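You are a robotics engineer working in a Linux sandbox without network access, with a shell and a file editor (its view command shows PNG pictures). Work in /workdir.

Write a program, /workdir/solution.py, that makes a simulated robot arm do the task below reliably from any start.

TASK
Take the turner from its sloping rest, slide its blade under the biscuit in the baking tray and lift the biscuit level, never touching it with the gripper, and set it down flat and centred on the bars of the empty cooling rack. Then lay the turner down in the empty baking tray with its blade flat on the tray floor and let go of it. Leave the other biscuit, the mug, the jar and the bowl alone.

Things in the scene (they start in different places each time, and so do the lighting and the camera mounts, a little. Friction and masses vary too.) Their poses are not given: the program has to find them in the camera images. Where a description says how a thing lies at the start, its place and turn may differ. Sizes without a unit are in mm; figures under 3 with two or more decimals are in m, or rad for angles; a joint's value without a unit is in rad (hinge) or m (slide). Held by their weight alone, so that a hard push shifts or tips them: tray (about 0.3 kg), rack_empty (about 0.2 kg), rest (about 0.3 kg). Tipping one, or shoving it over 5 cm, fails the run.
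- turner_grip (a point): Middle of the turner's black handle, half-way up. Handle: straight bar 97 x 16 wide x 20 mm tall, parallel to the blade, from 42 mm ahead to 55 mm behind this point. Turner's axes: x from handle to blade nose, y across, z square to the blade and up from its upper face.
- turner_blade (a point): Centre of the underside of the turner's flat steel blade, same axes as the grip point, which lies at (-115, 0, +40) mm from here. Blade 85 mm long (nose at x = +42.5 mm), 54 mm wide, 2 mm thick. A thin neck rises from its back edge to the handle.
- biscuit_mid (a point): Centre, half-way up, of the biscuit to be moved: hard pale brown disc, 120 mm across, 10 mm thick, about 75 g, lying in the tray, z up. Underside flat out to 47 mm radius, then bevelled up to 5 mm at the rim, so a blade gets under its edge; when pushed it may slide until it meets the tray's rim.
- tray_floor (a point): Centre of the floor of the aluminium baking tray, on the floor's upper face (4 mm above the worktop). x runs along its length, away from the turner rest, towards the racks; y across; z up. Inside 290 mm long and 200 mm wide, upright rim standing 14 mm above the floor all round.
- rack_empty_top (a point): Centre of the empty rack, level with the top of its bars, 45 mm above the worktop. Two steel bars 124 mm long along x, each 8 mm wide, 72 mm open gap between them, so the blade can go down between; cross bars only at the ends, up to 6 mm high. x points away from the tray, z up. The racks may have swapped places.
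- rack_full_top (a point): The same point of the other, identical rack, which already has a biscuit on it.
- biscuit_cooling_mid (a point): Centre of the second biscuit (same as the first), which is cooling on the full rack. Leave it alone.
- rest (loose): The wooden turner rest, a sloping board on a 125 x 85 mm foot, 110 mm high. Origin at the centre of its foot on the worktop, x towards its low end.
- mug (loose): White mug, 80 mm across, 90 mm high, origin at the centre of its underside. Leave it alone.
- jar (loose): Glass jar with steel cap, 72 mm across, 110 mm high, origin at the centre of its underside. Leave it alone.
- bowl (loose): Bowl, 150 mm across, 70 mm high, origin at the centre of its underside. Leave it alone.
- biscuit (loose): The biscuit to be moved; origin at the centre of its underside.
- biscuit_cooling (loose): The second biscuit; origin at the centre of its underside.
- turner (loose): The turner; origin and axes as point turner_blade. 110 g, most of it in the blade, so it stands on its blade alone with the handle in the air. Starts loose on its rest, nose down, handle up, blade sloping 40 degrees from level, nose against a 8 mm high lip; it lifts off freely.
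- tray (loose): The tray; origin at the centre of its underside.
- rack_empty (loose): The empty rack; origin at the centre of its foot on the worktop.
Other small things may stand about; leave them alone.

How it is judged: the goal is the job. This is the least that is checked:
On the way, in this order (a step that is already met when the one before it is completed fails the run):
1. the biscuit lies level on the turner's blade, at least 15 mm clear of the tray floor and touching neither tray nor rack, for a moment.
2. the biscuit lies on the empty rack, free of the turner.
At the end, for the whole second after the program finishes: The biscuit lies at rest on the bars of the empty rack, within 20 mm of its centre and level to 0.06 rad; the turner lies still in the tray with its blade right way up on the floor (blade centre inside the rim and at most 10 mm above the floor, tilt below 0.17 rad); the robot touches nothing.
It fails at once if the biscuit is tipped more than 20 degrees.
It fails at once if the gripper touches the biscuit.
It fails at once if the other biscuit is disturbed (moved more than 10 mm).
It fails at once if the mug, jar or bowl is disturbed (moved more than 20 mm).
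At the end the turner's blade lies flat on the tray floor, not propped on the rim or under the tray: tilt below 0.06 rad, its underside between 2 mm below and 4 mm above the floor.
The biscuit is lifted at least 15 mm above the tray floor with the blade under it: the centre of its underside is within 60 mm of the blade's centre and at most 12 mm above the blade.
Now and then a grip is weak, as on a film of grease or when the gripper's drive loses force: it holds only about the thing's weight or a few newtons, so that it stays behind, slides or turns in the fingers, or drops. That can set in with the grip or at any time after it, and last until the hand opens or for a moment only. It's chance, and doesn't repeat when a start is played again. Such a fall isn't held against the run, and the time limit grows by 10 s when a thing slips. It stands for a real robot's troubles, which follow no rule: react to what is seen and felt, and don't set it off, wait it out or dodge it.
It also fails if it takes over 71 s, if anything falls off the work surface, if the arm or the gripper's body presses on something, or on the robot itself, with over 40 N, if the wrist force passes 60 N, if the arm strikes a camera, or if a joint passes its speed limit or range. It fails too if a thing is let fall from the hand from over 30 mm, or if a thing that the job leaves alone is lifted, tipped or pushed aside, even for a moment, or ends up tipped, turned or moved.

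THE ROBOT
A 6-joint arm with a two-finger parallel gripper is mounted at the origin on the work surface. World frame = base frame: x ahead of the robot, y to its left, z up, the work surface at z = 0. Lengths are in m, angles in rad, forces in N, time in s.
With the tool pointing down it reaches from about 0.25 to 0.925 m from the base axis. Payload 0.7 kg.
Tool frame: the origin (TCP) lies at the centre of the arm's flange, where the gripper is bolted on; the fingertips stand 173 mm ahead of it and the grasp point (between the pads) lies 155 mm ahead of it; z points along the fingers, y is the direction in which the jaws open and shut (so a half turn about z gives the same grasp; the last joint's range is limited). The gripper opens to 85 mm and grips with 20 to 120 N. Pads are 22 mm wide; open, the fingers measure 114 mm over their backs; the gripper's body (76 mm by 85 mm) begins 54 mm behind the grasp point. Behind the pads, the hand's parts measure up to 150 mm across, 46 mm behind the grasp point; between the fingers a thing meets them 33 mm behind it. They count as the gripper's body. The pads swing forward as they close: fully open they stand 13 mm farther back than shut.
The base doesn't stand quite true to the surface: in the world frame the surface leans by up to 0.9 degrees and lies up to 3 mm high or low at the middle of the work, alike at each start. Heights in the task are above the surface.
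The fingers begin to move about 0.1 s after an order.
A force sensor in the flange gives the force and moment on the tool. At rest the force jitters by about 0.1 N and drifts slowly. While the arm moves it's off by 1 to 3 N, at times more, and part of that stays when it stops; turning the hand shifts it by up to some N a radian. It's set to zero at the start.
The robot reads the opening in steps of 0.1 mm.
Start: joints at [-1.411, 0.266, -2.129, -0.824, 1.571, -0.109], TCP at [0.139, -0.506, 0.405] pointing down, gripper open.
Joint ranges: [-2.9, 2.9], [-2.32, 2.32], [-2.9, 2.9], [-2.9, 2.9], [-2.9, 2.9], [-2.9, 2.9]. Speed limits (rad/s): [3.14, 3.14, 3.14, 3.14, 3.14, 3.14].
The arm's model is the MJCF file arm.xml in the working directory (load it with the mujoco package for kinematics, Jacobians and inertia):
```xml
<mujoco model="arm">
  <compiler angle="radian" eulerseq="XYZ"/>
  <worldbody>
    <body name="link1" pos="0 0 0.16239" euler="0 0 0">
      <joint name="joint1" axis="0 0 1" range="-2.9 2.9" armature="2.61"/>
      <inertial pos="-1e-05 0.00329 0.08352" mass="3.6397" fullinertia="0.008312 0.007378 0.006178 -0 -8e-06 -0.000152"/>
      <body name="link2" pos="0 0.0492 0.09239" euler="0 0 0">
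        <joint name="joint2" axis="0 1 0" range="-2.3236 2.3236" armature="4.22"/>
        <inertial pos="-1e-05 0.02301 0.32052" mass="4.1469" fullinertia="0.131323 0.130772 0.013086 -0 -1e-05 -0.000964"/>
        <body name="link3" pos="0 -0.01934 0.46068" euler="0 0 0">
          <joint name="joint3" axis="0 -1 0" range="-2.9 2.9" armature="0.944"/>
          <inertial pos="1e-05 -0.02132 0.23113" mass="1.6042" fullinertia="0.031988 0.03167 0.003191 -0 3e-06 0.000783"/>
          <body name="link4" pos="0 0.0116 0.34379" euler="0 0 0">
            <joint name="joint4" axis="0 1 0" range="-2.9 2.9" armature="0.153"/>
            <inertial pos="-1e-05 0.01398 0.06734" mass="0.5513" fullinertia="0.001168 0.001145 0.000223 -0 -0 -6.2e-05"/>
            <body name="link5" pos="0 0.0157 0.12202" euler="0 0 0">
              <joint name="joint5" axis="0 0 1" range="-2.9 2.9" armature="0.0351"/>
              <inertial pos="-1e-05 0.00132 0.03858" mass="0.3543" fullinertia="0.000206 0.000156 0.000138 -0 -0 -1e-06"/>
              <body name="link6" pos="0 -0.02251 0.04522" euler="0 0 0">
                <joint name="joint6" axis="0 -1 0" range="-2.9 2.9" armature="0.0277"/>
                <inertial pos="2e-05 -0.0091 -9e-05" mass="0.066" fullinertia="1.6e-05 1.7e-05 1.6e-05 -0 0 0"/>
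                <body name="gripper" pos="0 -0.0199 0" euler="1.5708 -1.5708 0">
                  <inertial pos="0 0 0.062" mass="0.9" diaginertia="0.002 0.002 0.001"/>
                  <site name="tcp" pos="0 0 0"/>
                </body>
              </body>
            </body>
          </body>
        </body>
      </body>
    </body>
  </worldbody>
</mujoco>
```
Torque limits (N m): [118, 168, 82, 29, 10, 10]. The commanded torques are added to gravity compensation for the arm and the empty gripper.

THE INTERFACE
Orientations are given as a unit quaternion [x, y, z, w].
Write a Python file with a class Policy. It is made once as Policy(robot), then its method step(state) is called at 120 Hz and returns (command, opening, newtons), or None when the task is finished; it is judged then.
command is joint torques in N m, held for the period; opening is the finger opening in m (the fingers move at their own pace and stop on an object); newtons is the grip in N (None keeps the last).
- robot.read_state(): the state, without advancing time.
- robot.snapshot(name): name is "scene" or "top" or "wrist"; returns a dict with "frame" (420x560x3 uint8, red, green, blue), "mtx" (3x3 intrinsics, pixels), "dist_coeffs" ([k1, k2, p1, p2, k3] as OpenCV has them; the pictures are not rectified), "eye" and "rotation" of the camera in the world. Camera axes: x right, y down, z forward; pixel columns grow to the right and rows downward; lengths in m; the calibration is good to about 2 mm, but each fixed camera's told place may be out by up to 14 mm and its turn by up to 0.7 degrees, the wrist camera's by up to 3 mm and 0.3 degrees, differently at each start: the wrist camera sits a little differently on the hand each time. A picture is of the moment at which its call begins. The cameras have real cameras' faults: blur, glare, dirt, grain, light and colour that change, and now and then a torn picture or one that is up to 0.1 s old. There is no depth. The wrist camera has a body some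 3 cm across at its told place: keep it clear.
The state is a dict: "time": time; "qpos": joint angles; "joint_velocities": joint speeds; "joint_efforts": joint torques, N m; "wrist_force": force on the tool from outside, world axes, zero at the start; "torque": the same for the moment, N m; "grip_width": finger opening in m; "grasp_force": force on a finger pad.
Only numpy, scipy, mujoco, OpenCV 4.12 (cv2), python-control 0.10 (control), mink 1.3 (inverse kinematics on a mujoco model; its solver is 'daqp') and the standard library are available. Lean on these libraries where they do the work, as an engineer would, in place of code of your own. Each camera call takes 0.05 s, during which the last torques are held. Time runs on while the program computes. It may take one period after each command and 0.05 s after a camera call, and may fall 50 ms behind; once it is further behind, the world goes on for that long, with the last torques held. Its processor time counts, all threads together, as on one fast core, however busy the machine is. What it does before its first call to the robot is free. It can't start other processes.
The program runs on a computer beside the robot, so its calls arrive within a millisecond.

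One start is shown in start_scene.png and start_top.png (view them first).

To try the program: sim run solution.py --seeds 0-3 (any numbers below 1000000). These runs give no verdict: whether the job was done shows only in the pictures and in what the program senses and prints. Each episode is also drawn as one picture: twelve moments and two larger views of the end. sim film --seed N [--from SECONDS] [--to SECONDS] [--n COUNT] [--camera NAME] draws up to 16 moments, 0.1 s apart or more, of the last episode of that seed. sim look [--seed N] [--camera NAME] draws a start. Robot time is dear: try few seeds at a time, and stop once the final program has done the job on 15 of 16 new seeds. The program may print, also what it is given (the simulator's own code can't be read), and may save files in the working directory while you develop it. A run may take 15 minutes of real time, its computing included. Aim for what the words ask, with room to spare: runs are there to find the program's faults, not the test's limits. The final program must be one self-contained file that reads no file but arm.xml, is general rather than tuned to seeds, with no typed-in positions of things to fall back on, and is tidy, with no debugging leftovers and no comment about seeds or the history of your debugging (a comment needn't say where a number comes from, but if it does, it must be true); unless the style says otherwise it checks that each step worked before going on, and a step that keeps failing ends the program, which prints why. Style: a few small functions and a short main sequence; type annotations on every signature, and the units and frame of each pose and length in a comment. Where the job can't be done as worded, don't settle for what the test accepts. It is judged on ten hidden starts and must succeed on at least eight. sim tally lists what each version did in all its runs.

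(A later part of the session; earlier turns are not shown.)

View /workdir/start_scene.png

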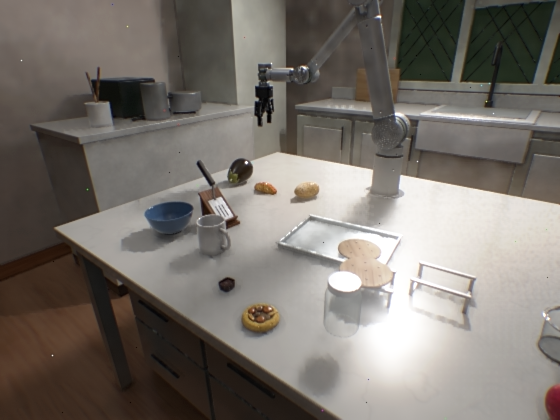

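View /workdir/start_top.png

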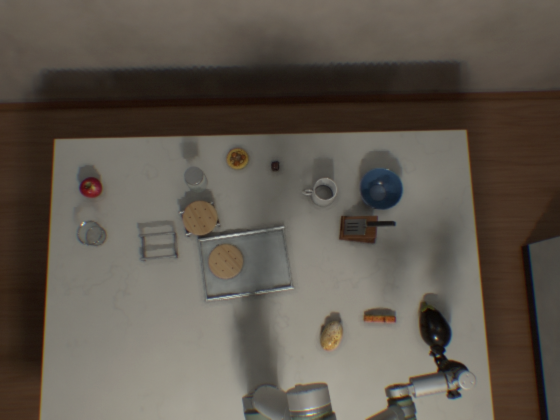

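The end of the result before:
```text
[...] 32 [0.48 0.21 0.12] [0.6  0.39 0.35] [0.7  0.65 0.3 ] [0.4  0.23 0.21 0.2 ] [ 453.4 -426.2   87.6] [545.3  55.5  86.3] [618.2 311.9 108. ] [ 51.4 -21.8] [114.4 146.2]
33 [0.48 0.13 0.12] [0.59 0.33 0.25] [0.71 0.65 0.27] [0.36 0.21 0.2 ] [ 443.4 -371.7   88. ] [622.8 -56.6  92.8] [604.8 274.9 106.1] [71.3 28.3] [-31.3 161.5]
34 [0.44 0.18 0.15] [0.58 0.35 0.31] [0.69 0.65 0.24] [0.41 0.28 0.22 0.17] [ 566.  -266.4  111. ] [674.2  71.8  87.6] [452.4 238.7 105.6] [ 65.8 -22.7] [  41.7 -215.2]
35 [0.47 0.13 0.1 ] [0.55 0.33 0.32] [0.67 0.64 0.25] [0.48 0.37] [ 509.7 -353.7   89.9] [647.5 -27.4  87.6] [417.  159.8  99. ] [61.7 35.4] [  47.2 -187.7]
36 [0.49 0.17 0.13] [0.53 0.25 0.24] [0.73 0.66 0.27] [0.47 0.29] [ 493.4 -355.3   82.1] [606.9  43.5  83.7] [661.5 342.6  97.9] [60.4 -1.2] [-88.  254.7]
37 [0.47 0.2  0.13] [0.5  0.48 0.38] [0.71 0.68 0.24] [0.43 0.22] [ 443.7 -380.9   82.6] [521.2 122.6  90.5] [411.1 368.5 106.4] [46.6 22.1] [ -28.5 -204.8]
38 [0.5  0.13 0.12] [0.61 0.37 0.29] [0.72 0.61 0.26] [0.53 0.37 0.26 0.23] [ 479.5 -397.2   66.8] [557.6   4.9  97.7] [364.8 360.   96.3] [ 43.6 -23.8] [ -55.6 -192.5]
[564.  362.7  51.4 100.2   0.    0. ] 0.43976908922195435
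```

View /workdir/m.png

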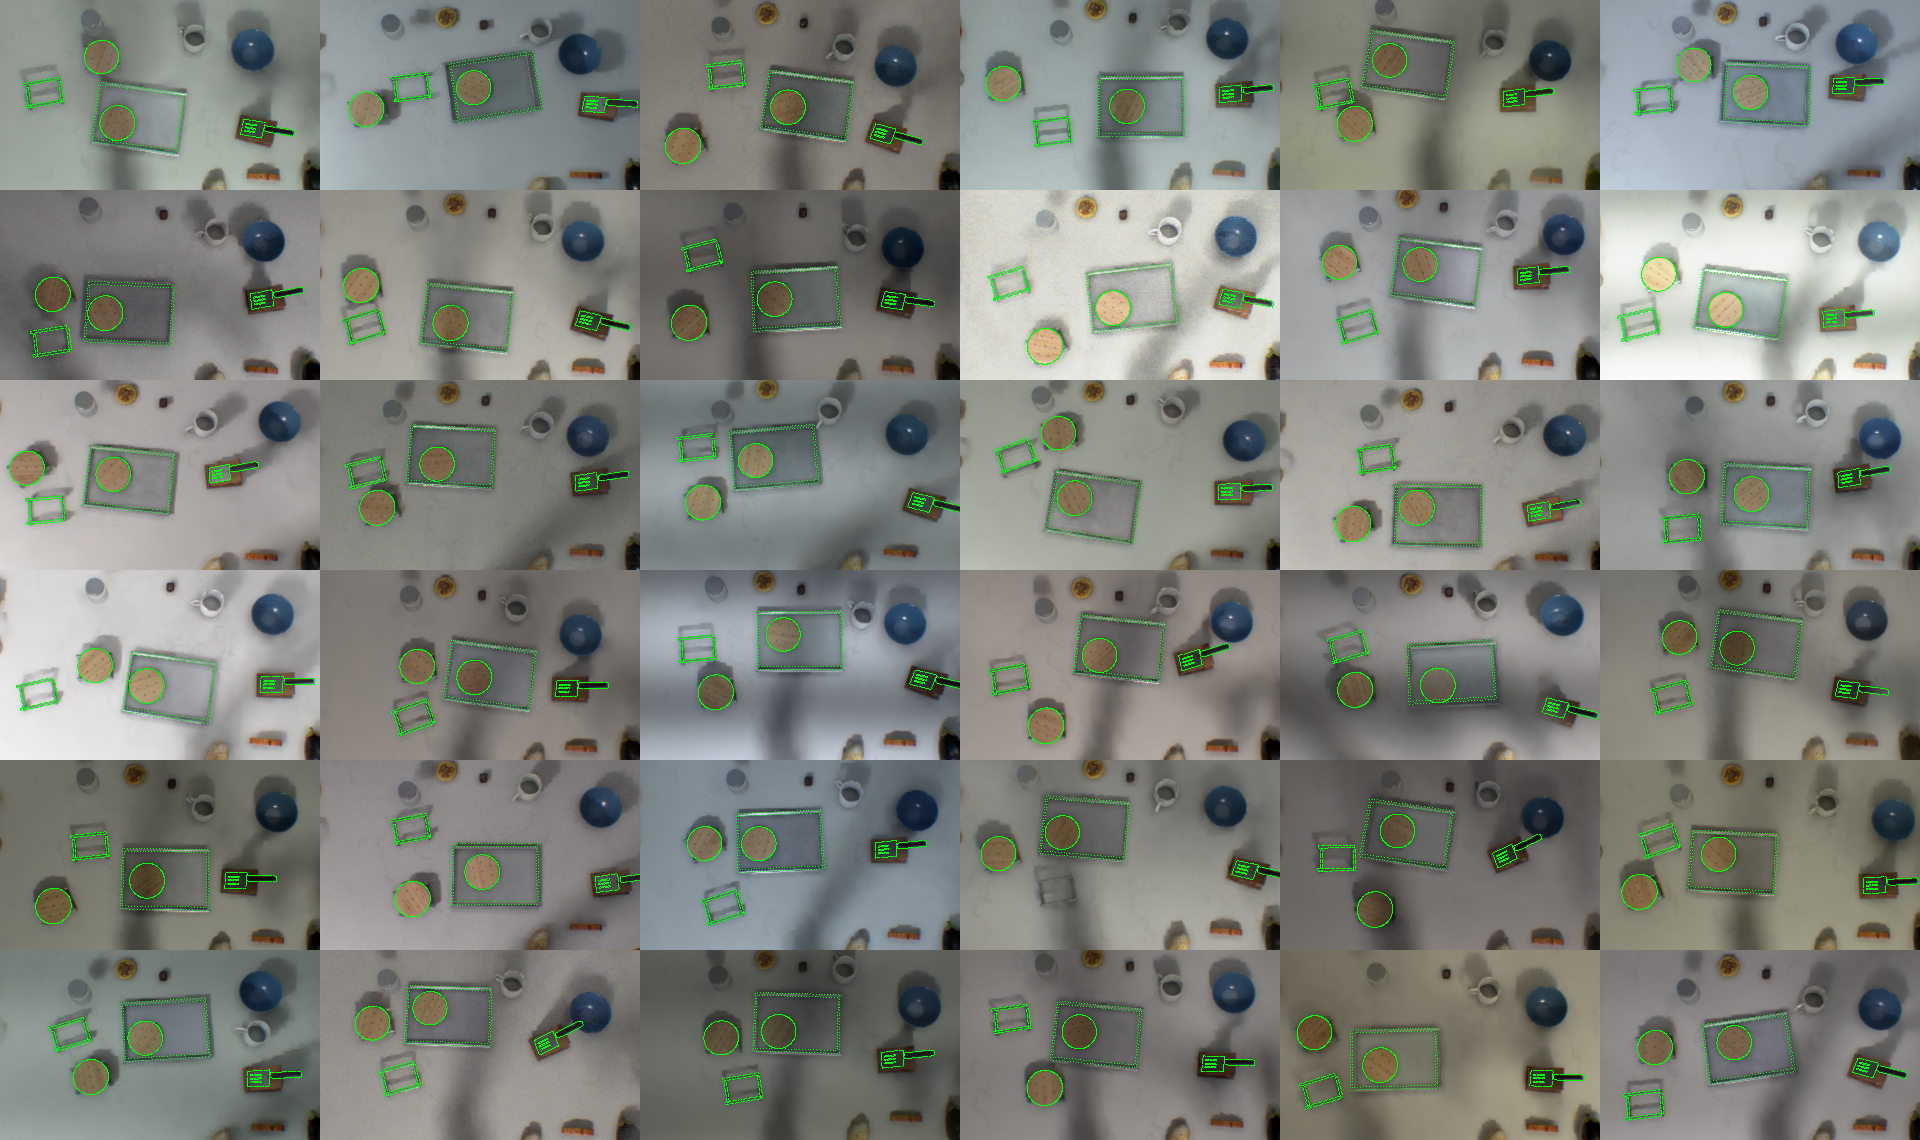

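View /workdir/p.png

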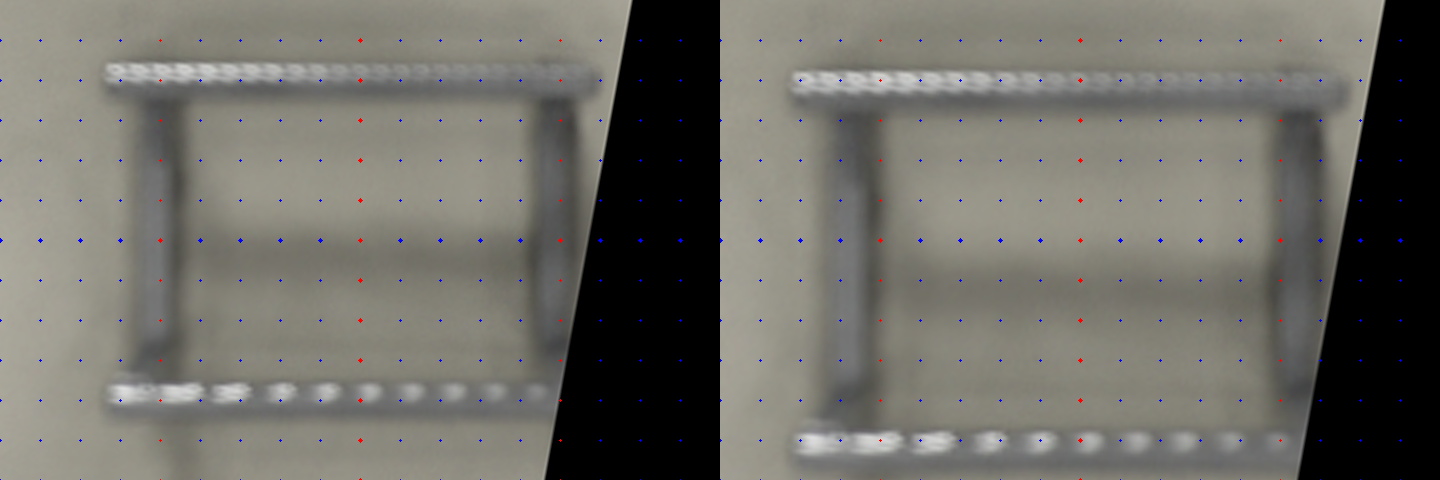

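```bash
cd /workdir; cat > solution.py <<'E'
"""Move a biscuit from the baking tray to the empty rack with a turner, then lay the turner in the tray.

Lengths are in m, angles in rad, forces in N and times in s, unless marked otherwise. A pose is a
4x4 transform, in the world frame unless its comment names another. Positive pitch is nose down.
The "hand" frame lies at the grasp point, with the axes of a turner that is held as intended.
Motions are generators that yield the joint torques for one control period at a time.
"""
from collections import deque
from collections.abc import Callable, Generator, Sequence
from dataclasses import dataclass
from itertools import product
from typing import Any

import cv2
import mink
import mujoco
import numpy as np
from scipy.interpolate import CubicSpline, PchipInterpolator
from scipy.optimize import differential_evolution
from scipy.spatial.transform import Rotation

Array = np.ndarray
Model = list[tuple[int, Array]]  # convex parts: (kind of outline, corners in m in the thing's frame)
Motion = Generator[Array, None, Any]
inv, rad = np.linalg.inv, np.radians
cv2.setNumThreads(1)


class Failure(Exception):
    """The job cannot go on."""


class Mishap(Exception):
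    """A step went wrong in a way that taking the turner afresh may cure."""


# ---------------------------------------------------------------- geometry

def pose(x: float = 0, y: float = 0, z: float = 0, yaw: float = 0, pitch: float = 0, roll: float = 0) -> Array:
    """Transform from a position (m) and z-y-x angles (rad)."""
    result = np.eye(4)
    result[:3, :3] = Rotation.from_euler("ZYX", [yaw, pitch, roll]).as_matrix()
    result[:3, 3] = x, y, z
    return result


def coords(frame: Array) -> Array:
    """x, y, z (m) and yaw, pitch, roll (rad) of a transform."""
    return np.r_[frame[:3, 3], Rotation.from_matrix(frame[:3, :3]).as_euler("ZYX")]


def at_height(frame: Array, z: float) -> Array:
    """The same pose (world) at height z (m)."""
    return pose(z=z - frame[2, 3]) @ frame


def twist(x: float, y: float, yaw: float) -> float:
    """Angle (rad, within a half turn) from the outward direction at (x, y) (m, world) to a heading (rad)."""
    return (yaw - np.arctan2(y, x) + np.pi) % (2 * np.pi) - np.pi


def box(xs: Sequence[float], ys: Sequence[float], zs: Sequence[float]) -> Array:
    """Corners (m) of a box or rectangle given by its limits in mm."""
    return np.array(list(product(xs, ys, zs))) / 1000


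# Outlines: any contrast, darker inside than outside, or browner inside than outside.
PLAIN, DARK, BROWN = range(3)
BLADE: Model = [(PLAIN, box((-42.5, 42.5), (-27, 27), [2]))] + [
    (DARK, box((-12.5, 31), (y - 1.8, y + 1.8), [2])) for y in (-12, 0, 12)]
TURNER: Model = BLADE + [(DARK, box((-170, -73), (-8, 8), (30, 50)))]  # origin: underside of the blade
TRAY: Model = [(PLAIN, box((-144, 144), (-95, 95), [14])),  # origin: centre of the floor
               (PLAIN, box((-150, 150), (-105, 105), [14]))]
RACK: Model = [(PLAIN, box((-62, 62), (y - 4, y + 4), [-4])) for y in (-40, 40)] + [  # origin: top centre
    (PLAIN, box((x - 5, x + 5), (-36, 36), [-42])) for x in (-56, 56)]
BISCUIT: Model = [(BROWN, np.array([(0.06 * np.cos(a), 0.06 * np.sin(a), z)  # origin: centre of the underside
                                    for a in rad(np.arange(0, 360, 10)) for z in (0.005, 0.010)]))]

BISCUIT_RADIUS = 0.060
TRAY_END = 0.145  # x of the far rim, tray frame
FLOOR_HEIGHT, RACK_HEIGHT = 0.004, 0.045  # above the worktop
REST_PITCH, REST_HEIGHT = rad(40), 0.045  # of a blade lying on the rest, height above the worktop
NOSE = pose(x=0.0425)  # lower edge of the blade's nose, turner frame
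HOLD = pose(x=-0.100, z=0.044)  # hand, turner frame
SEAT = 0.015  # how far the nose reaches past the centre of a biscuit that lies just short of the neck
# Hand in the tool frame. The tool leans back so that the wrist camera sees the whole blade.
HAND = pose(z=0.155, roll=np.pi) @ pose(pitch=rad(25))
TURNER_MASS, BISCUIT_MASS = 0.110, 0.075  # kg
OPEN, AJAR, HANDLE_WIDTH = 0.085, 0.045, 0.016  # finger openings
FIRM, LOOSE = 100.0, 20.0  # grip, N
CAMERA_HEIGHT = 0.38  # world z of the wrist camera when it looks at things
TRAVEL_HEIGHT = 0.16  # world z of the bare blade between places
CARRY_HEIGHT = 0.125  # world z of the laden blade: above the jar, the tallest thing near the racks
MIN_MATCH = 0.25  # least outline score that counts as seen
ATTEMPTS = 4


# ---------------------------------------------------------------- vision

def gradient(channel: Array) -> Array:
    """Smoothed image gradient per pixel, as complex numbers (column + i row)."""
    smooth = cv2.GaussianBlur(channel, (0, 0), 0.9)
    return (cv2.Sobel(smooth, -1, 1, 0) + 1j * cv2.Sobel(smooth, -1, 0, 1)) / 8


def ridges(field: Array, floor: float) -> Array:
    """Scale a gradient field so that every edge well above the floor peaks near 1."""
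    return field / (cv2.dilate(np.abs(field), np.ones((5, 5))) + floor)


class View:
    """A calibrated picture, reduced to one edge map for each kind of outline. Pixels are complex."""

    def __init__(self, shot: dict[str, Any]) -> None:
        self.camera = pose(*shot["eye"])  # world
        self.camera[:3, :3] = Rotation.from_quat(shot["rotation"]).as_matrix()
        self.projection = shot["mtx"] @ inv(self.camera)[:3]
        self.height, self.width = shot["frame"].shape[:2]
        image = cv2.undistort(cv2.medianBlur(shot["frame"], 3), shot["mtx"], shot["dist_coeffs"])
        log = np.log(image.astype(np.float32) + 20)
        light, blue = gradient(log.mean(axis=2)), gradient(log[..., 2] - log[..., 0])
        unsigned = light ** 2 + 2 * blue ** 2  # squaring doubles the angle and so drops the sign
        unsigned /= np.sqrt(np.abs(unsigned) + 1e-9)
        self.maps = np.stack([ridges(unsigned, 0.015), ridges(light, 0.06), ridges(blue, 0.04)])
        self.maps[:, :3] = self.maps[:, -3:] = self.maps[:, :, :3] = self.maps[:, :, -3:] = 0

    def project(self, poses: Array, points: Array) -> Array:
        """Pixels of points (m, thing's frame) for one or many poses (world) of the thing."""
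        matrix = (self.projection @ poses).astype(np.float32)
        rays = matrix[..., :3] @ points.T.astype(np.float32) + matrix[..., 3:]
        return (rays[..., 0, :] + 1j * rays[..., 1, :]) / rays[..., 2, :]

    def unproject(self, column: float, row: float, z: float) -> Array:
        """Point (m, world) that a pixel shows at height z (m)."""
        ray = np.linalg.solve(self.projection[:, :3], [column, row, 1])
        return self.camera[:3, 3] + ray * (z - self.camera[2, 3]) / ray[2]

    def outline(self, model: Model, where: Array, count: int) -> tuple[Array, Array, Array]:
        """Kinds, points and points a little further on (m, thing's frame) along its silhouette at a pose (world)."""
        sides = []
        for kind, corners in model:
            pixels = self.project(where, corners)
            hull = cv2.convexHull(np.c_[pixels.real, pixels.imag], returnPoints=False).ravel()
            sides += [(kind, corners[b], corners[a] - corners[b], abs(pixels[a] - pixels[b]))
                      for a, b in zip(hull, np.roll(hull, -1))]
        kinds, ends, backs, lengths = map(np.array, zip(*sides))
        reached = np.cumsum(lengths)
        stations = (np.arange(count) + 0.5) / count * reached[-1]
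        side = np.searchsorted(reached, stations)
        points = ends[side] + backs[side] * ((reached[side] - stations) / lengths[side])[:, None]
        return kinds[side], points, points - 0.1 * backs[side]

    def expected(self, outline: tuple[Array, Array, Array], poses: Array) -> tuple[Array, Array]:
        """Pixels of an outline at poses (world), and what the edge maps should hold there."""
        kinds, points, further = outline
        pixels = self.project(poses, points)
        normals = -1j * (self.project(poses, further) - pixels)
        normals /= np.abs(normals) + 1e-9
        return pixels, np.where(kinds == PLAIN, normals ** 2, normals)

    def match(self, outline: tuple[Array, Array, Array], poses: Array) -> Array:
        """Score (at most 1) of an outline at each of many poses (world)."""
        pixels, normals = self.expected(outline, poses)
        rows = np.clip(pixels.imag, 0, self.height - 1) + np.float32(self.height * outline[0])
        stacked = self.maps.view(np.float32).reshape(-1, self.width, 2)
        found = cv2.remap(stacked, np.clip(pixels.real, 0, self.width - 1), rows, cv2.INTER_LINEAR)
        return (found[..., 0] * normals.real + found[..., 1] * normals.imag).mean(axis=-1)


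def fit(views: Sequence[View], model: Model, guess: Array, span: Sequence[float],
        pivot: Array = np.eye(4), effort: int = 40) -> tuple[Array, float]:
    """Best pose (world) near a guess, and its score.

    The span bounds the shift (m) along and the turn (rad) about x, y, z of the pivot (thing's frame).
    """
    limits = np.array(span)
    free = limits > 0
    outlines = [view.outline(model, guess, 120) for view in views]

    def candidates(values: Array) -> Array:
        offsets = np.zeros((values.shape[1], 6))
        offsets[:, free] = values.T
        moves = np.tile(np.eye(4), (len(offsets), 1, 1))
        moves[:, :3, 3], moves[:, :3, :3] = offsets[:, :3], Rotation.from_rotvec(offsets[:, 3:]).as_matrix()
        return guess @ pivot @ moves @ inv(pivot)

    def cost(values: Array) -> Array:
        poses = candidates(values)
        return -np.mean([view.match(outline, poses) for view, outline in zip(views, outlines)], axis=0)

    best = differential_evolution(cost, np.c_[-limits[free], limits[free]], popsize=effort, maxiter=effort,
                                  x0=np.zeros(free.sum()), polish=False, vectorized=True, updating="deferred", rng=0)
    return candidates(best.x[:, None])[0], -best.fun


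def scan(view: View, model: Model, z: float, yaws: Sequence[float], pitch: float = 0,
         allowed: Callable[[Array], bool] = lambda _: True) -> list[tuple[Array, float]]:
    """Likely poses (world) at height z (m) within the arm's reach in an overhead view, with scores, best first."""
    pad, shape = 70, (view.height, view.width)  # pixels
    column, row = view.width // 2, view.height // 2
    planes = [np.pad(cv2.GaussianBlur(part.copy(), (0, 0), 0.7), pad)
              for edges in view.maps for part in (edges.real, edges.imag)]
    best, best_yaw = np.zeros(shape, np.float32), np.zeros(shape)
    for yaw in yaws:
        sample = pose(*view.unproject(column, row, z), yaw, pitch)
        outline = view.outline(model, sample, 64)
        total = np.zeros(shape, np.float32)
        for kind, pixel, normal in zip(outline[0], *view.expected(outline, sample)):
            top, left = round(pixel.imag) - row + pad, round(pixel.real) - column + pad
            for plane, weight in zip(planes[2 * kind:], (normal.real, normal.imag)):
                cv2.scaleAdd(plane[top:top + shape[0], left:left + shape[1]], float(weight), total, total)
        best_yaw[total > best] = yaw
        best = np.maximum(best, total)
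    peaks = []
    for _ in range(100):
        column, row = cv2.minMaxLoc(best)[3]
        cv2.circle(best, (column, row), 12, 0, cv2.FILLED)
        peak = pose(*view.unproject(column, row, z), best_yaw[row, column], pitch)
        if peak[0, 3] > 0.2 and np.hypot(*peak[:2, 3]) < 0.9 and allowed(peak):
            peaks.append(peak)
    level = pose(pitch=-pitch)
    found = [fit([view], model, peak, (0.012, 0.012, 0, 0, 0, 0.08), level, 10) for peak in peaks[:3]]
    return sorted(found, key=lambda item: -item[1])


# ---------------------------------------------------------------- arm

class Arm:
    """Computed-torque servo with Cartesian moves, the gripper, the wrist sensor and the cameras."""

    PERIOD = 1 / 120
    KP, KD, KI = 1600.0, 65.0, 8000.0  # per unit of inertia
    DRY = np.array([6.8, 9.4, 4.35, 1.05, 0.5, 0.52])  # joint friction, N m
    VISCOUS = np.array([3.7, 7.5, 2.6, 0.4, 0.3, 0.29])  # N m s
    TORQUE_LIMIT = np.array([118, 168, 82, 29, 10, 10])  # N m
    JOINT_SPEED, JOINT_RANGE = 2.2, np.array([2.86, 2.28, 2.86, 2.86, 2.86, 2.86])  # rad/s, rad

    def __init__(self, robot: Any) -> None:
        self.model = mujoco.MjModel.from_xml_path("arm.xml")
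        self.model.opt.gravity[:] = 0  # the robot compensates for its own weight
        self.data = mujoco.MjData(self.model)
        self.solver, self.task = mink.Configuration(self.model), mink.FrameTask("tcp", "site", 1.0, 1.0)
        self.robot = robot
        self.wrenches: deque[Array] = deque(maxlen=40)  # latest force (N) and moment (N m), world axes
        self.sense(robot.read_state())
        self.target = np.array(self.state["qpos"])  # joint set point
        self.integral = np.zeros(6)
        self.opening, self.newtons = OPEN, FIRM
        self.load = 0.0  # kg held at the blade
        self.grip = inv(HOLD)  # turner, hand frame
        self.home = self.hand()  # world

    def sense(self, state: dict[str, Any]) -> None:
        self.state = state
        self.wrenches.append(np.r_[state["wrist_force"], state["torque"]])

    def hand(self, joints: Array | None = None) -> Array:
        """Pose (world) of the hand at the given or the measured joint angles."""
        self.data.qpos[:] = self.state["qpos"] if joints is None else joints
        mujoco.mj_kinematics(self.model, self.data)
        tool = np.eye(4)
        tool[:3, :3], tool[:3, 3] = self.data.site_xmat[0].reshape(3, 3), self.data.site_xpos[0]
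        return tool @ HAND

    def nose(self) -> Array:
        """Pose (world) of the held turner's nose."""
        return self.hand() @ self.grip @ NOSE

    def nose_moment(self, samples: int) -> float:
        """Mean of the latest wrist moments (N m) in the sense that lifts the nose."""
        return -np.mean(list(self.wrenches)[-samples:], axis=0)[3:] @ self.hand()[:3, 1]

    def support(self) -> Array:
        """Joint torques (N m) that bear the load and no more."""
        blade = (self.hand() @ self.grip)[:3, 3]  # m, world
        mujoco.mj_comPos(self.model, self.data)
        jacobian = np.zeros((3, 6))
        mujoco.mj_jac(self.model, self.data, jacobian, None, blade, self.model.site_bodyid[0])
        return jacobian[2] * self.load * 9.81

    def servo(self, speed: Array, acceleration: Array) -> Array:
        """Joint torques (N m) that follow the set point."""
        error = self.target - self.state["qpos"]
        self.integral = np.clip(self.integral + error * self.PERIOD, -4e-4, 4e-4)
        self.data.qpos[:], self.data.qvel[:] = self.state["qpos"], speed
        self.data.qacc[:] = (acceleration + self.KP * error + self.KI * self.integral
                             + self.KD * (speed - self.state["joint_velocities"]))
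        mujoco.mj_inverse(self.model, self.data)
        friction = 0.9 * self.DRY * np.tanh((speed + 10 * error) / 0.005) + self.VISCOUS * speed
        return np.clip(self.data.qfrc_inverse + friction + self.support(), -self.TORQUE_LIMIT, self.TORQUE_LIMIT)

    def wait(self, seconds: float) -> Motion:
        """Stand still, and leave the joints to their friction at the end, so that it is safe to compute."""
        end = self.state["time"] + seconds
        while self.state["time"] < end:
            yield self.servo(np.zeros(6), np.zeros(6))
        yield self.support()

    def plan(self, goals: Sequence[Array], point: Array) -> tuple[CubicSpline, float]:
        """Joint path over 0..1 that takes a point (hand frame) through goals (world), and its length (m)."""
        keys = np.array([coords(goal) for goal in [self.hand(self.target) @ point, *goals]])
        keys[:, 3] = [np.arctan2(y, x) + twist(x, y, yaw) for x, y, _, yaw, _, _ in keys]
        steps = np.linalg.norm(np.diff(keys, axis=0) * [1, 1, 1, 0.15, 0.15, 0.15], axis=1) + 1e-5
        curve = PchipInterpolator(np.r_[0, np.cumsum(steps)] / steps.sum(), keys)
        stations, joints = np.linspace(0, 1, 8 + 6 * len(goals)), []
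        self.solver.update(self.target)
        for station in stations:
            self.task.set_target(mink.SE3.from_matrix(pose(*curve(station)) @ inv(HAND @ point)))
            for _ in range(3):
                self.solver.integrate_inplace(mink.solve_ik(self.solver, [self.task], 1, "daqp", 1e-6, limits=[]), 1)
            if np.abs(self.task.compute_error(self.solver)).max() > 1e-3 or any(abs(self.solver.q) > self.JOINT_RANGE):
                raise Failure(f"the arm cannot reach {curve(station).round(2)}")
            joints.append(self.solver.q)
        return CubicSpline(stations, joints), steps.sum()

    def move(self, *goals: Array, point: Array = np.eye(4), speed: float = 0.7, accel: float = 2.0,
             until: Callable[[], bool] = lambda: False) -> Motion:
        """Take a point (hand frame) through goals (world) within speed (m/s) and accel (m/s^2).

        Returns whether `until` stopped it. Raises Mishap on a bump or when the turner is lost.
        """
        yield self.support()
        path, length = self.plan(goals, point)
        sweep = np.abs(path(np.linspace(0, 1, 50), 1)).max()
        duration = max(1.875 * length / speed, 1.875 * sweep / self.JOINT_SPEED, np.sqrt(5.8 * length / accel), 0.2)
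        progress = np.polynomial.Polynomial([0, 0, 0, 10, -15, 6], domain=[0, duration], window=[0, 1])
        rate, surge = progress.deriv(), progress.deriv(2)
        for _ in range(3):  # lets the clock catch up with the planning
            yield self.support()
        start = self.state["time"]
        while (t := self.state["time"] - start) < duration:
            s = progress(t)
            self.target = path(s)
            if until():
                self.target = np.array(self.state["qpos"])
                return True
            self.watch()
            yield self.servo(path(s, 1) * rate(t), path(s, 2) * rate(t) ** 2 + path(s, 1) * surge(t))
        self.target = path(1.0)
        return False

    def steer(self, *goals: Array, **options: Any) -> Motion:
        """Move the held turner's nose through goals (world)."""
        return (yield from self.move(*goals, point=self.grip @ NOSE, **options))

    def watch(self) -> None:
        """Raise Mishap if the fingers have lost the handle or the wrist force jumps."""
        forces = np.array(self.wrenches)[:, :3]
        if self.load and self.state["grip_width"] < HANDLE_WIDTH / 2:
            raise Mishap("the turner fell out of the fingers")
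        if np.linalg.norm(forces[-3:].mean(axis=0) - forces[:10].mean(axis=0)) > 15:
            self.wrenches.clear()
            raise Mishap("the hand bumped into something")

    def fingers(self, opening: float) -> Motion:
        """Order an opening (m) and wait until the fingers have stopped."""
        self.opening, before = opening, np.inf
        yield from self.wait(0.15)
        while abs(self.state["grip_width"] - before) > 0.0003:
            before = self.state["grip_width"]
            yield from self.wait(0.1)

    def snap(self, camera: str) -> Motion:
        """Return a View, taken after standing still for longer than a picture can be old."""
        yield from self.wait(0.15)
        view = View(self.robot.snapshot(camera))
        yield self.support()
        return view


# ---------------------------------------------------------------- finding things

@dataclass
class Scene:
    """What is known of the things. All poses are in the world frame unless marked."""

    camera: Array  # wrist camera, hand frame
    tray: Array
    biscuit: Array
    rack: Array
    turner: Array | None  # where it last lay; None if it fell
    berth: Array | None = None  # hand pose that puts the turner back, while it is barely lifted
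    delivered: bool = False


def best_of(found: Sequence[tuple[Array, float]], name: str) -> Array:
    """Pose (world) with the best score, if that is good enough."""
    where, score = max(found, key=lambda item: item[1], default=(None, 0))
    if score < MIN_MATCH:
        raise Failure(f"cannot see the {name}")
    return where


def in_tray(tray: Array, thing: Array, margin: float = 0) -> bool:
    """Whether a thing's origin is within the rim widened by a margin (m); poses in the world frame."""
    return bool(np.all(np.abs((inv(tray) @ thing)[:2, 3]) < np.array([TRAY_END, 0.1]) + margin))


def overview(arm: Arm) -> Motion:
    """Return a Scene with rough poses from the top camera."""
    wrist = yield from arm.snap("wrist")
    camera = inv(arm.hand()) @ wrist.camera
    for _ in range(ATTEMPTS):
        top = yield from arm.snap("top")
        try:
            return rough_scene(top, camera)
        except Failure as failure:
            reason = failure
    raise reason


def rough_scene(top: View, camera: Array) -> Scene:
    """Find the things in an overhead view; camera is the wrist camera in the hand frame."""
    biscuits = [where for where, score in scan(top, BISCUIT, 0.02, [0]) if score > 1.5 * MIN_MATCH]
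    tray = best_of(scan(top, TRAY, FLOOR_HEIGHT, rad(np.arange(0, 180, 4))), "tray")
    inside = [where for where in biscuits if in_tray(tray, where)]
    outside = [where for where in biscuits if not in_tray(tray, where)]
    if not inside or not outside:
        raise Failure("cannot see both biscuits")
    if (inv(tray) @ outside[0])[0, 3] < 0:  # the tray's x points towards the racks
        tray = tray @ pose(yaw=np.pi)

    def vacant(where: Array) -> bool:
        return ((inv(tray) @ where)[0, 3] > 0 and not in_tray(tray, where, 0.03)
                and np.linalg.norm((where - outside[0])[:2, 3]) > 0.1)

    heading = coords(tray)[3]
    rack = best_of(scan(top, RACK, RACK_HEIGHT, heading + rad(np.arange(-45, 46, 6)), allowed=vacant), "empty rack")
    turner = best_of(scan(top, TURNER, REST_HEIGHT, heading + rad(np.arange(-56, 57, 8)), REST_PITCH), "turner")
    return Scene(camera, tray, at_height(inside[0], FLOOR_HEIGHT), rack, turner)


def stereo(arm: Arm, scene: Scene, spot: Array) -> Motion:
    """Return two wrist views of a spot (world), from above its left and its right."""
    x, y, _, yaw, _, _ = coords(spot)
    yaw += np.clip(twist(x, y, yaw), -2.1, 2.1) - twist(x, y, yaw)  # spares the last joint
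    lens = pose(*scene.camera[:3, 3])  # hand frame
    stands = [pose(x, y, CAMERA_HEIGHT, yaw) @ pose(y=side, pitch=rad(15)) for side in (-0.045, 0.045)]
    views = []
    for stand in sorted(stands, key=lambda stand: np.linalg.norm((stand - arm.hand() @ lens)[:3, 3])):
        yield from arm.move(stand, point=lens)
        views.append((yield from arm.snap("wrist")))
    return views


def measure(arm: Arm, scene: Scene, name: str, model: Model, guess: Array, span: Sequence[float],
            middle: Array = np.eye(4)) -> Motion:
    """Return a thing's pose (world) refined with the wrist camera, aimed at its middle (thing's frame)."""
    for _ in range(2):
        views = yield from stereo(arm, scene, guess @ middle)
        found, score = fit(views, model, guess, span, middle)
        found, score = fit(views, model, found, np.array(span) / 4, middle, 25)
        if score > MIN_MATCH:
            return found, views
    raise Failure(f"cannot see the {name} from close by")


def locate_rack(arm: Arm, scene: Scene) -> Motion:
    scene.rack, _ = yield from measure(arm, scene, "empty rack", RACK, scene.rack, (0.04, 0.04, 0.014, 0, 0, 0.12))


def locate_tray(arm: Arm, scene: Scene) -> Motion:
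    """Refine the poses of the tray and the biscuit in it."""
    scene.tray, views = yield from measure(arm, scene, "tray", TRAY, scene.tray, (0.04, 0.04, 0.012, 0, 0, 0.08))
    scene.biscuit = best_of([fit(views, BISCUIT, scene.biscuit, (0.06, 0.06, 0.012, 0, 0, 0), effort=30)], "biscuit")


def locate_turner(arm: Arm, scene: Scene) -> Motion:
    span = (0.04, 0.04, 0.025, 0.08, 0.12, 0.15)
    scene.turner, _ = yield from measure(arm, scene, "turner", TURNER, scene.turner, span, pose(x=-0.04, z=0.015))


# ---------------------------------------------------------------- handling the turner

def check_grip(arm: Arm) -> Motion:
    """Measure where the bare blade is in the hand; raise Mishap if it has turned or gone."""
    for _ in range(2):
        view = yield from arm.snap("wrist")
        hand = arm.hand()
        seen, score = fit([view], BLADE, hand @ arm.grip, (0.015, 0.008, 0.012, 0, 0.15, 0), HOLD, 30)
        turn = coords(inv(hand) @ seen)[4]
        if score > MIN_MATCH and abs(turn) < rad(5):
            arm.grip = inv(hand) @ seen
            return
    raise Mishap("the turner has slipped in the fingers")


def grasp(arm: Arm, scene: Scene) -> Motion:
    """Close the fingers on the handle."""
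    hold = scene.turner @ HOLD
    arm.opening, arm.newtons = AJAR, FIRM
    yield from arm.move(hold @ inv(HAND) @ pose(z=-0.06) @ HAND, hold, speed=0.3, accel=1.0)
    scene.berth, arm.grip = hold, inv(HOLD)
    yield from arm.fingers(0)
    if abs(arm.state["grip_width"] - HANDLE_WIDTH) > 0.005:
        raise Mishap("the fingers missed the handle")
    arm.load = TURNER_MASS


def lift_turner(arm: Arm, scene: Scene) -> Motion:
    """Lift the turner a little, see that it comes along, then take it up to travelling height."""
    yield from arm.move(pose(z=0.025) @ arm.hand(), speed=0.1)
    yield from check_grip(arm)
    scene.berth = None
    x, y, _, yaw, _, _ = coords(arm.nose())
    yield from arm.steer(pose(z=0.03) @ arm.nose(), pose(x, y, TRAVEL_HEIGHT, yaw, rad(15)))


def touch_down(arm: Arm, depth: float, moment: float) -> Motion:
    """Lower the hand by at most depth (m) until the nose-up moment grows by moment (N m); return whether it did."""
    yield from arm.wait(0.2)
    base = arm.nose_moment(15)
    return (yield from arm.move(pose(z=-depth) @ arm.hand(), speed=0.025,
                                until=lambda: arm.nose_moment(4) - base > moment))


def land_nose(arm: Arm, spot: Array) -> Motion:
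    """Carry the bare turner over and put its nose down on the tray floor at a spot (world)."""
    yield from arm.steer(at_height(spot, TRAVEL_HEIGHT), pose(z=0.08) @ spot)
    yield from check_grip(arm)
    yield from arm.steer(pose(z=0.010) @ spot, speed=0.25)
    if not (yield from touch_down(arm, 0.022, 0.2)):
        raise Mishap("the blade did not meet the tray floor")


def release(arm: Arm) -> Motion:
    """Open the fingers and back the hand away from the handle."""
    arm.load = 0.0
    yield from arm.fingers(AJAR)
    yield from arm.move(arm.hand() @ inv(HAND) @ pose(z=-0.07) @ HAND, speed=0.3)
    arm.opening = OPEN


# ---------------------------------------------------------------- the job

def slide_under(arm: Arm, scene: Scene) -> Motion:
    """Put the nose down behind the biscuit, handle high, and level the blade out while pushing it under."""
    x, y = (inv(scene.tray) @ scene.biscuit)[:2, 3]  # tray frame
    edge, end = x - BISCUIT_RADIUS, TRAY_END - BISCUIT_RADIUS + SEAT
    yield from land_nose(arm, scene.tray @ pose(edge - 0.008, y, pitch=rad(14)))
    floor = at_height(scene.tray, arm.nose()[2, 3])
    yield from arm.steer(floor @ pose(edge + 0.005, y, 0.0006, pitch=rad(10)),
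                         floor @ pose(edge + 0.045, y, 0.0008, pitch=rad(4)),
                         floor @ pose(end, y, 0.0015, pitch=rad(2)), speed=0.1)


def see_biscuit(arm: Arm) -> Motion:
    """Return the biscuit's position (m, turner frame); raise Mishap unless it lies well on the blade."""
    for _ in range(2):
        view = yield from arm.snap("wrist")
        turner = arm.hand() @ arm.grip
        seen, score = fit([view], BISCUIT, turner @ NOSE @ pose(-SEAT, 0, 0.002), (0.03, 0.03, 0.03, 0, 0, 0), effort=25)
        x, y, z = (inv(turner) @ seen)[:3, 3]
        if score > MIN_MATCH and x < NOSE[0, 3] - 0.005 and abs(y) < 0.015 and abs(z - 0.002) < 0.008:
            return np.array([x, y, z])
    raise Mishap("the biscuit is not lying level on the blade")


def lift_biscuit(arm: Arm, scene: Scene) -> Motion:
    """Draw the biscuit clear of the rim and lift it level."""
    scene.berth = arm.hand()
    x, y, z = (inv(scene.tray) @ arm.nose())[:3, 3]  # tray frame
    arm.load = TURNER_MASS + BISCUIT_MASS
    yield from arm.steer(scene.tray @ pose(x - 0.006, 0.85 * y, z + 0.005),
                         scene.tray @ pose(x - 0.008, 0.85 * y, z + 0.022), speed=0.08, accel=0.4)
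    offset = yield from see_biscuit(arm)
    scene.berth = None
    return offset


def deliver(arm: Arm, scene: Scene, offset: Array) -> Motion:
    """Carry the biscuit, which lies at an offset (m, turner frame), to the rack and lower it on the bars."""
    goal = scene.rack @ pose(-offset[0], -np.clip(offset[1] / 2, -0.002, 0.002)) @ NOSE
    yield from arm.steer(at_height(arm.nose(), CARRY_HEIGHT - 0.02), at_height(arm.nose(), CARRY_HEIGHT) ,
                         at_height(goal, CARRY_HEIGHT), pose(z=0.010) @ goal, speed=0.35, accel=0.6)
    yield from see_biscuit(arm)
    if not (yield from touch_down(arm, 0.024, 0.09)):
        raise Mishap("the rack did not take the biscuit's weight")
    arm.load = TURNER_MASS
    scene.delivered = True


def withdraw(arm: Arm, scene: Scene) -> Motion:
    """Dip the blade between the bars and draw it out steeply, to clear whatever stands behind the rack."""
    x, y, z = (inv(scene.rack) @ arm.nose())[:3, 3]  # rack frame
    bars = scene.rack @ pose(0, y, z + 0.003)
    way_out = [(x, -0.010, 3), (0.005, -0.025, 14), (-0.015, -0.030, 30), (-0.076, 0.004, 30), (-0.080, 0.040, 25)]
    yield from arm.steer(*[bars @ pose(x=ahead, z=up, pitch=rad(degrees)) for ahead, up, degrees in way_out], speed=0.2)
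    yield from arm.steer(at_height(arm.nose(), TRAVEL_HEIGHT))


def lay_down(arm: Arm, scene: Scene, nose_x: float) -> Motion:
    """Lay the blade flat on the tray floor, nose at nose_x (m, tray frame), and let go."""
    yield from land_nose(arm, scene.tray @ pose(nose_x, pitch=rad(1.5)))
    scene.turner = at_height(scene.tray @ pose(nose_x) @ inv(NOSE), scene.tray[2, 3])
    yield from release(arm)


def job(arm: Arm) -> Motion:
    scene = yield from overview(arm)
    yield from locate_rack(arm, scene)
    yield from locate_tray(arm, scene)
    yield from locate_turner(arm, scene)
    yield from grasp(arm, scene)
    yield from lift_turner(arm, scene)
    yield from slide_under(arm, scene)
    offset = yield from lift_biscuit(arm, scene)
    yield from deliver(arm, scene, offset)
    yield from withdraw(arm, scene)
    yield from lay_down(arm, scene, 0.11)
    yield from locate_turner(arm, scene)


class Policy:
    """Runs the job, one control period per step."""

    def __init__(self, robot: Any) -> None:
        self.arm = Arm(robot)
        self.job = job(self.arm)

    def step(self, state: dict[str, Any]) -> tuple[Array, float, float] | None:
        self.arm.sense(state)
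        try:
            return next(self.job), self.arm.opening, self.arm.newtons
        except StopIteration:
            return None
        except (Failure, Mishap) as failure:
            print(f"Stopped: {failure}")
            return None
E
cat > dev/logger.py <<'E'

# ======== development logging, appended to a copy of the solution
import pickle as _pk, time as _tm, sys as _sys
np.set_printoptions(suppress=True, linewidth=200)
_D=dict(shots=[],fits=[],log=[],marks=[]);_A=[None]
def _d(T): c=coords(T);return np.r_[c[:3]*1000,np.degrees(c[3:])].round(1)
_vi=View.__init__
def _vinit(s,shot):
    _vi(s,shot);s.idx=len(_D['shots']);_D['shots'].append(dict(shot,t=_A[0].state['time'],hand=_A[0].hand()))
View.__init__=_vinit
_fit=fit
def fit(views,model,guess,span,*a,**k):
    r=_fit(views,model,guess,span,*a,**k);n=[k for k,v in globals().items() if v is model and k.isupper()];n=n[0] if n else '?'
    if views[0].camera[2,3]<1:
        _D['fits'].append((n,[v.idx for v in views],guess,r[0],r[1],model))
        print(f"   fit {n} {_d(r[0])} s={r[1]:.2f} vs guess {_d(inv(guess)@r[0])}")
    return r
def _wrap(name):
    f=globals()[name]
    def g(arm,*a,**k):
        _D['marks'].append((arm.state['time'],name));print(f"{arm.state['time']:.1f} {name}")
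        r=yield from f(arm,*a,**k)
        if name in('touch_down',):print('   ->',r,'nose',_d(arm.nose()))
        if name=='check_grip':print('   -> grip',_d(arm.grip@HOLD),'w',arm.state['grip_width'])
        if name=='see_biscuit':print('   ->',np.round(r*1000,1))
        return r
    globals()[name]=g
import inspect as _in
for _n,_f in list(globals().items()):
    if _in.isgeneratorfunction(_f) and _n not in('stereo','measure','job'):_wrap(_n)
_P=Policy
class Policy(_P):
    def __init__(s,robot):super().__init__(robot);_A[0]=s.arm;s.name=f'dev/data/run_{_tm.time_ns()}.pkl';s.saved=0
    def step(s,st):
        try:r=super().step(st)
        except Exception:
            _pk.dump(_D,open(s.name,'wb'));raise
        a=s.arm
        if r is not None:_D['log'].append(np.r_[st['time'],st['qpos'],st['joint_velocities'],a.target,r[0],st['wrist_force'],st['torque'],st['grip_width'],st['grasp_force'],a.grip.ravel()])
        if r is None or st['time']>70+s.saved*9:s.saved+=1;_pk.dump(_D,open(s.name,'wb'));print(s.name)
        return r
E
cat > dev/run.sh <<'E'
cd /workdir; cat solution.py dev/logger.py $2 > dev/logged.py; sim run dev/logged.py --seeds $1
E
cat > dev/show.py <<'E'
import sys,glob,pickle;sys.path.insert(0,'.')
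from solution import *
import matplotlib;matplotlib.use('Agg');import matplotlib.pyplot as P
f=sorted(glob.glob('dev/data/run*'));f=f[int(sys.argv[1])] if len(sys.argv[1])<4 else [x for x in f if sys.argv[1] in x][0]
D=pickle.load(open(f,'rb'));L=np.array(D['log']);ims=[]
for i,s in enumerate(D['shots']):
    if i<2:continue
    v=View(s);im=cv2.undistort(s['frame'],s['mtx'],s['dist_coeffs'])[...,::-1].copy()
    last={n:(T,m) for n,idx,g,T,sc,m in D['fits'] if i in idx}
    for T,m in last.values():
        for p in v.project(T,v.outline(m,T,120)[1]):cv2.circle(im,(round(p.real),round(p.imag)),1,(0,255,0),-1)
    cv2.putText(im,f"{i} t={s['t']:.1f}",(5,15),0,.5,(0,0,255),2);ims.append(im)
while len(ims)%4:ims.append(ims[0]*0)
m=np.vstack([np.hstack(ims[k:k+4]) for k in range(0,len(ims),4)]);cv2.imwrite('m.png',cv2.resize(m,None,fx=.85,fy=.85,interpolation=cv2.INTER_AREA))
class Rb:
    def read_state(s):return dict(qpos=L[0,1:7],wrist_force=np.zeros(3),torque=np.zeros(3))
a=Arm(Rb())
if len(sys.argv)>2:L=L[(L[:,0]>float(sys.argv[2]))&(L[:,0]<float(sys.argv[3]))]
H=np.array([a.hand(l[1:7]) for l in L]);Ht=np.array([a.hand(l[13:19]) for l in L]);G=L[:,33:49].reshape(-1,4,4)@NOSE;t=L[:,0]
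fig,ax=P.subplots(6,figsize=(18,14),sharex=True)
ax[0].plot(t,((H@G)-(Ht@G))[:,:3,3]*1000);ax[0].set_ylim(-2,2);ax[1].plot(t,(H@G)[:,2,3]*1000);ax[1].set_ylim(-5,170)
ax[2].plot(t,L[:,25:28]);ax[3].plot(t,-(L[:,28:31]*H[:,:3,1]).sum(1));ax[4].plot(t,L[:,31]*1000,t,L[:,32]);ax[5].plot(t,L[:,1:7])
for x in ax:
    x.grid()
    for tt,n in D['marks']:
        if t[0]<=tt<=t[-1]:x.axvline(tt,c='k',lw=.4);ax[1].text(tt,20,n,rotation=90)
fig.tight_layout();fig.savefig('p.png')
E
time bash dev/run.sh 0
```

```text
seed 0: ran (32.02 s, 0.7 s of it while the program computed)
  peaks (forces smoothed over 0.04 s; joint_speed as a share of its limit): {'wrist_N': 6.59, 'joint_speed': 0.55}
  printed:
    0.0 overview
    0.4 locate_rack
       fit RACK [565.  359.1  51.3  99.7   0.    0. ] s=0.48 vs guess [-8.6 13.2  6.3 -0.3  0.   0. ]
       fit RACK [565.  359.1  51.3  99.7   0.    0. ] s=0.49 vs guess [-0.  0.  0. -0.  0.  0.]
    4.8 locate_tray
       fit TRAY [483.   28.5   1.8  81.8   0.    0. ] s=0.60 vs guess [-8.2  6.3 -2.2  0.5  0.   0. ]
       fit TRAY [482.9  28.3   1.9  81.8   0.    0. ] s=0.61 vs guess [-0.2  0.   0.  -0.   0.   0. ]
       fit BISCUIT [464.  105.1   6.4   1.5   0.    0. ] s=0.64 vs guess [-6.9 -3.6  2.4  0.   0.   0. ]
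    6.8 locate_turner
       fit TURNER [ 437.6 -354.2   49.7   74.3   38.6    0.1] s=0.51 vs guess [-6.2  5.6  1.   3.6 -1.3 -2.9]
       fit TURNER [ 437.7 -354.1   48.9   74.7   38.9   -0.4] s=0.50 vs guess [ 0.6 -0.1 -0.6  0.3  0.3 -0.6]
    9.0 grasp
    10.7 lift_turner
    11.2 check_grip
       fit BLADE [ 438.2 -352.1   81.4   74.7   39.5   -0.4] s=0.69 vs guess [-3.1  0.1  7.1  0.   0.5  0. ]
       -> grip [-2.6  0.1  8.1  0.   0.5  0. ] w 0.014416
    12.3 slide_under
    12.3 land_nose
    14.4 check_grip
       fit BLADE [448.6  -2.9  88.3  81.8  14.3  -0. ] s=0.66 vs guess [ 1.2 -0.2 -3.6 -0.   0.2  0. ]
       -> grip [-1.3 -0.1  4.8 -0.   0.8  0. ] w 0.014416
    15.2 touch_down
       -> True nose [454.4  37.8   5.1  81.8  14.   -0. ]
    18.0 lift_biscuit
    18.7 see_biscuit
       fit BISCUIT [470.3 108.2  28.5  81.8  -0.    0. ] s=0.43 vs guess [ 0.3 -1.4 -2.1 -0.   0.   0. ]
       -> [27.8 -1.4 -0.1]
    18.9 deliver
    21.2 see_biscuit
       fit BISCUIT [566.4 358.6  60.2  99.7   0.   -0. ] s=0.41 vs guess [-0.2 -2.  -3.1  0.   0.  -0. ]
       -> [27.3 -2.  -1.1]
    21.5 touch_down
       -> True nose [561.9 373.3  46.4  99.7   0.   -0. ]
    22.7 withdraw
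    25.1 lay_down
    25.1 land_nose
    26.3 check_grip
       fit BLADE [492.7  95.4  82.8  81.8   0.1   0. ] s=0.61 vs guess [ 0.2 -0.1 -0.2 -0.  -1.4  0. ]
       -> grip [-2.1 -0.2  2.2 -0.  -0.6  0. ] w 0.014416
    27.1 touch_down
       -> True nose [498.5 137.2   6.7  81.8   1.5  -0. ]
    27.9 release
    28.9 locate_turner
       fit TURNER [492.2  95.4   5.9  82.5  -5.9  -2.5] s=0.50 vs guess [ 0.2  0.4  4.1  0.7 -5.9 -2.5]
       fit TURNER [492.2  95.4   5.9  82.5  -5.9  -2.5] s=0.50 vs guess [-0.  0.  0. -0.  0. -0.]
    dev/data/run_1799217508900622997.pkl
seed 0 drawn, picture: /workdir/pics/film_4_0.png
1 run

real	1m28.483s
user	0m0.073s
sys	0m0.031s
```

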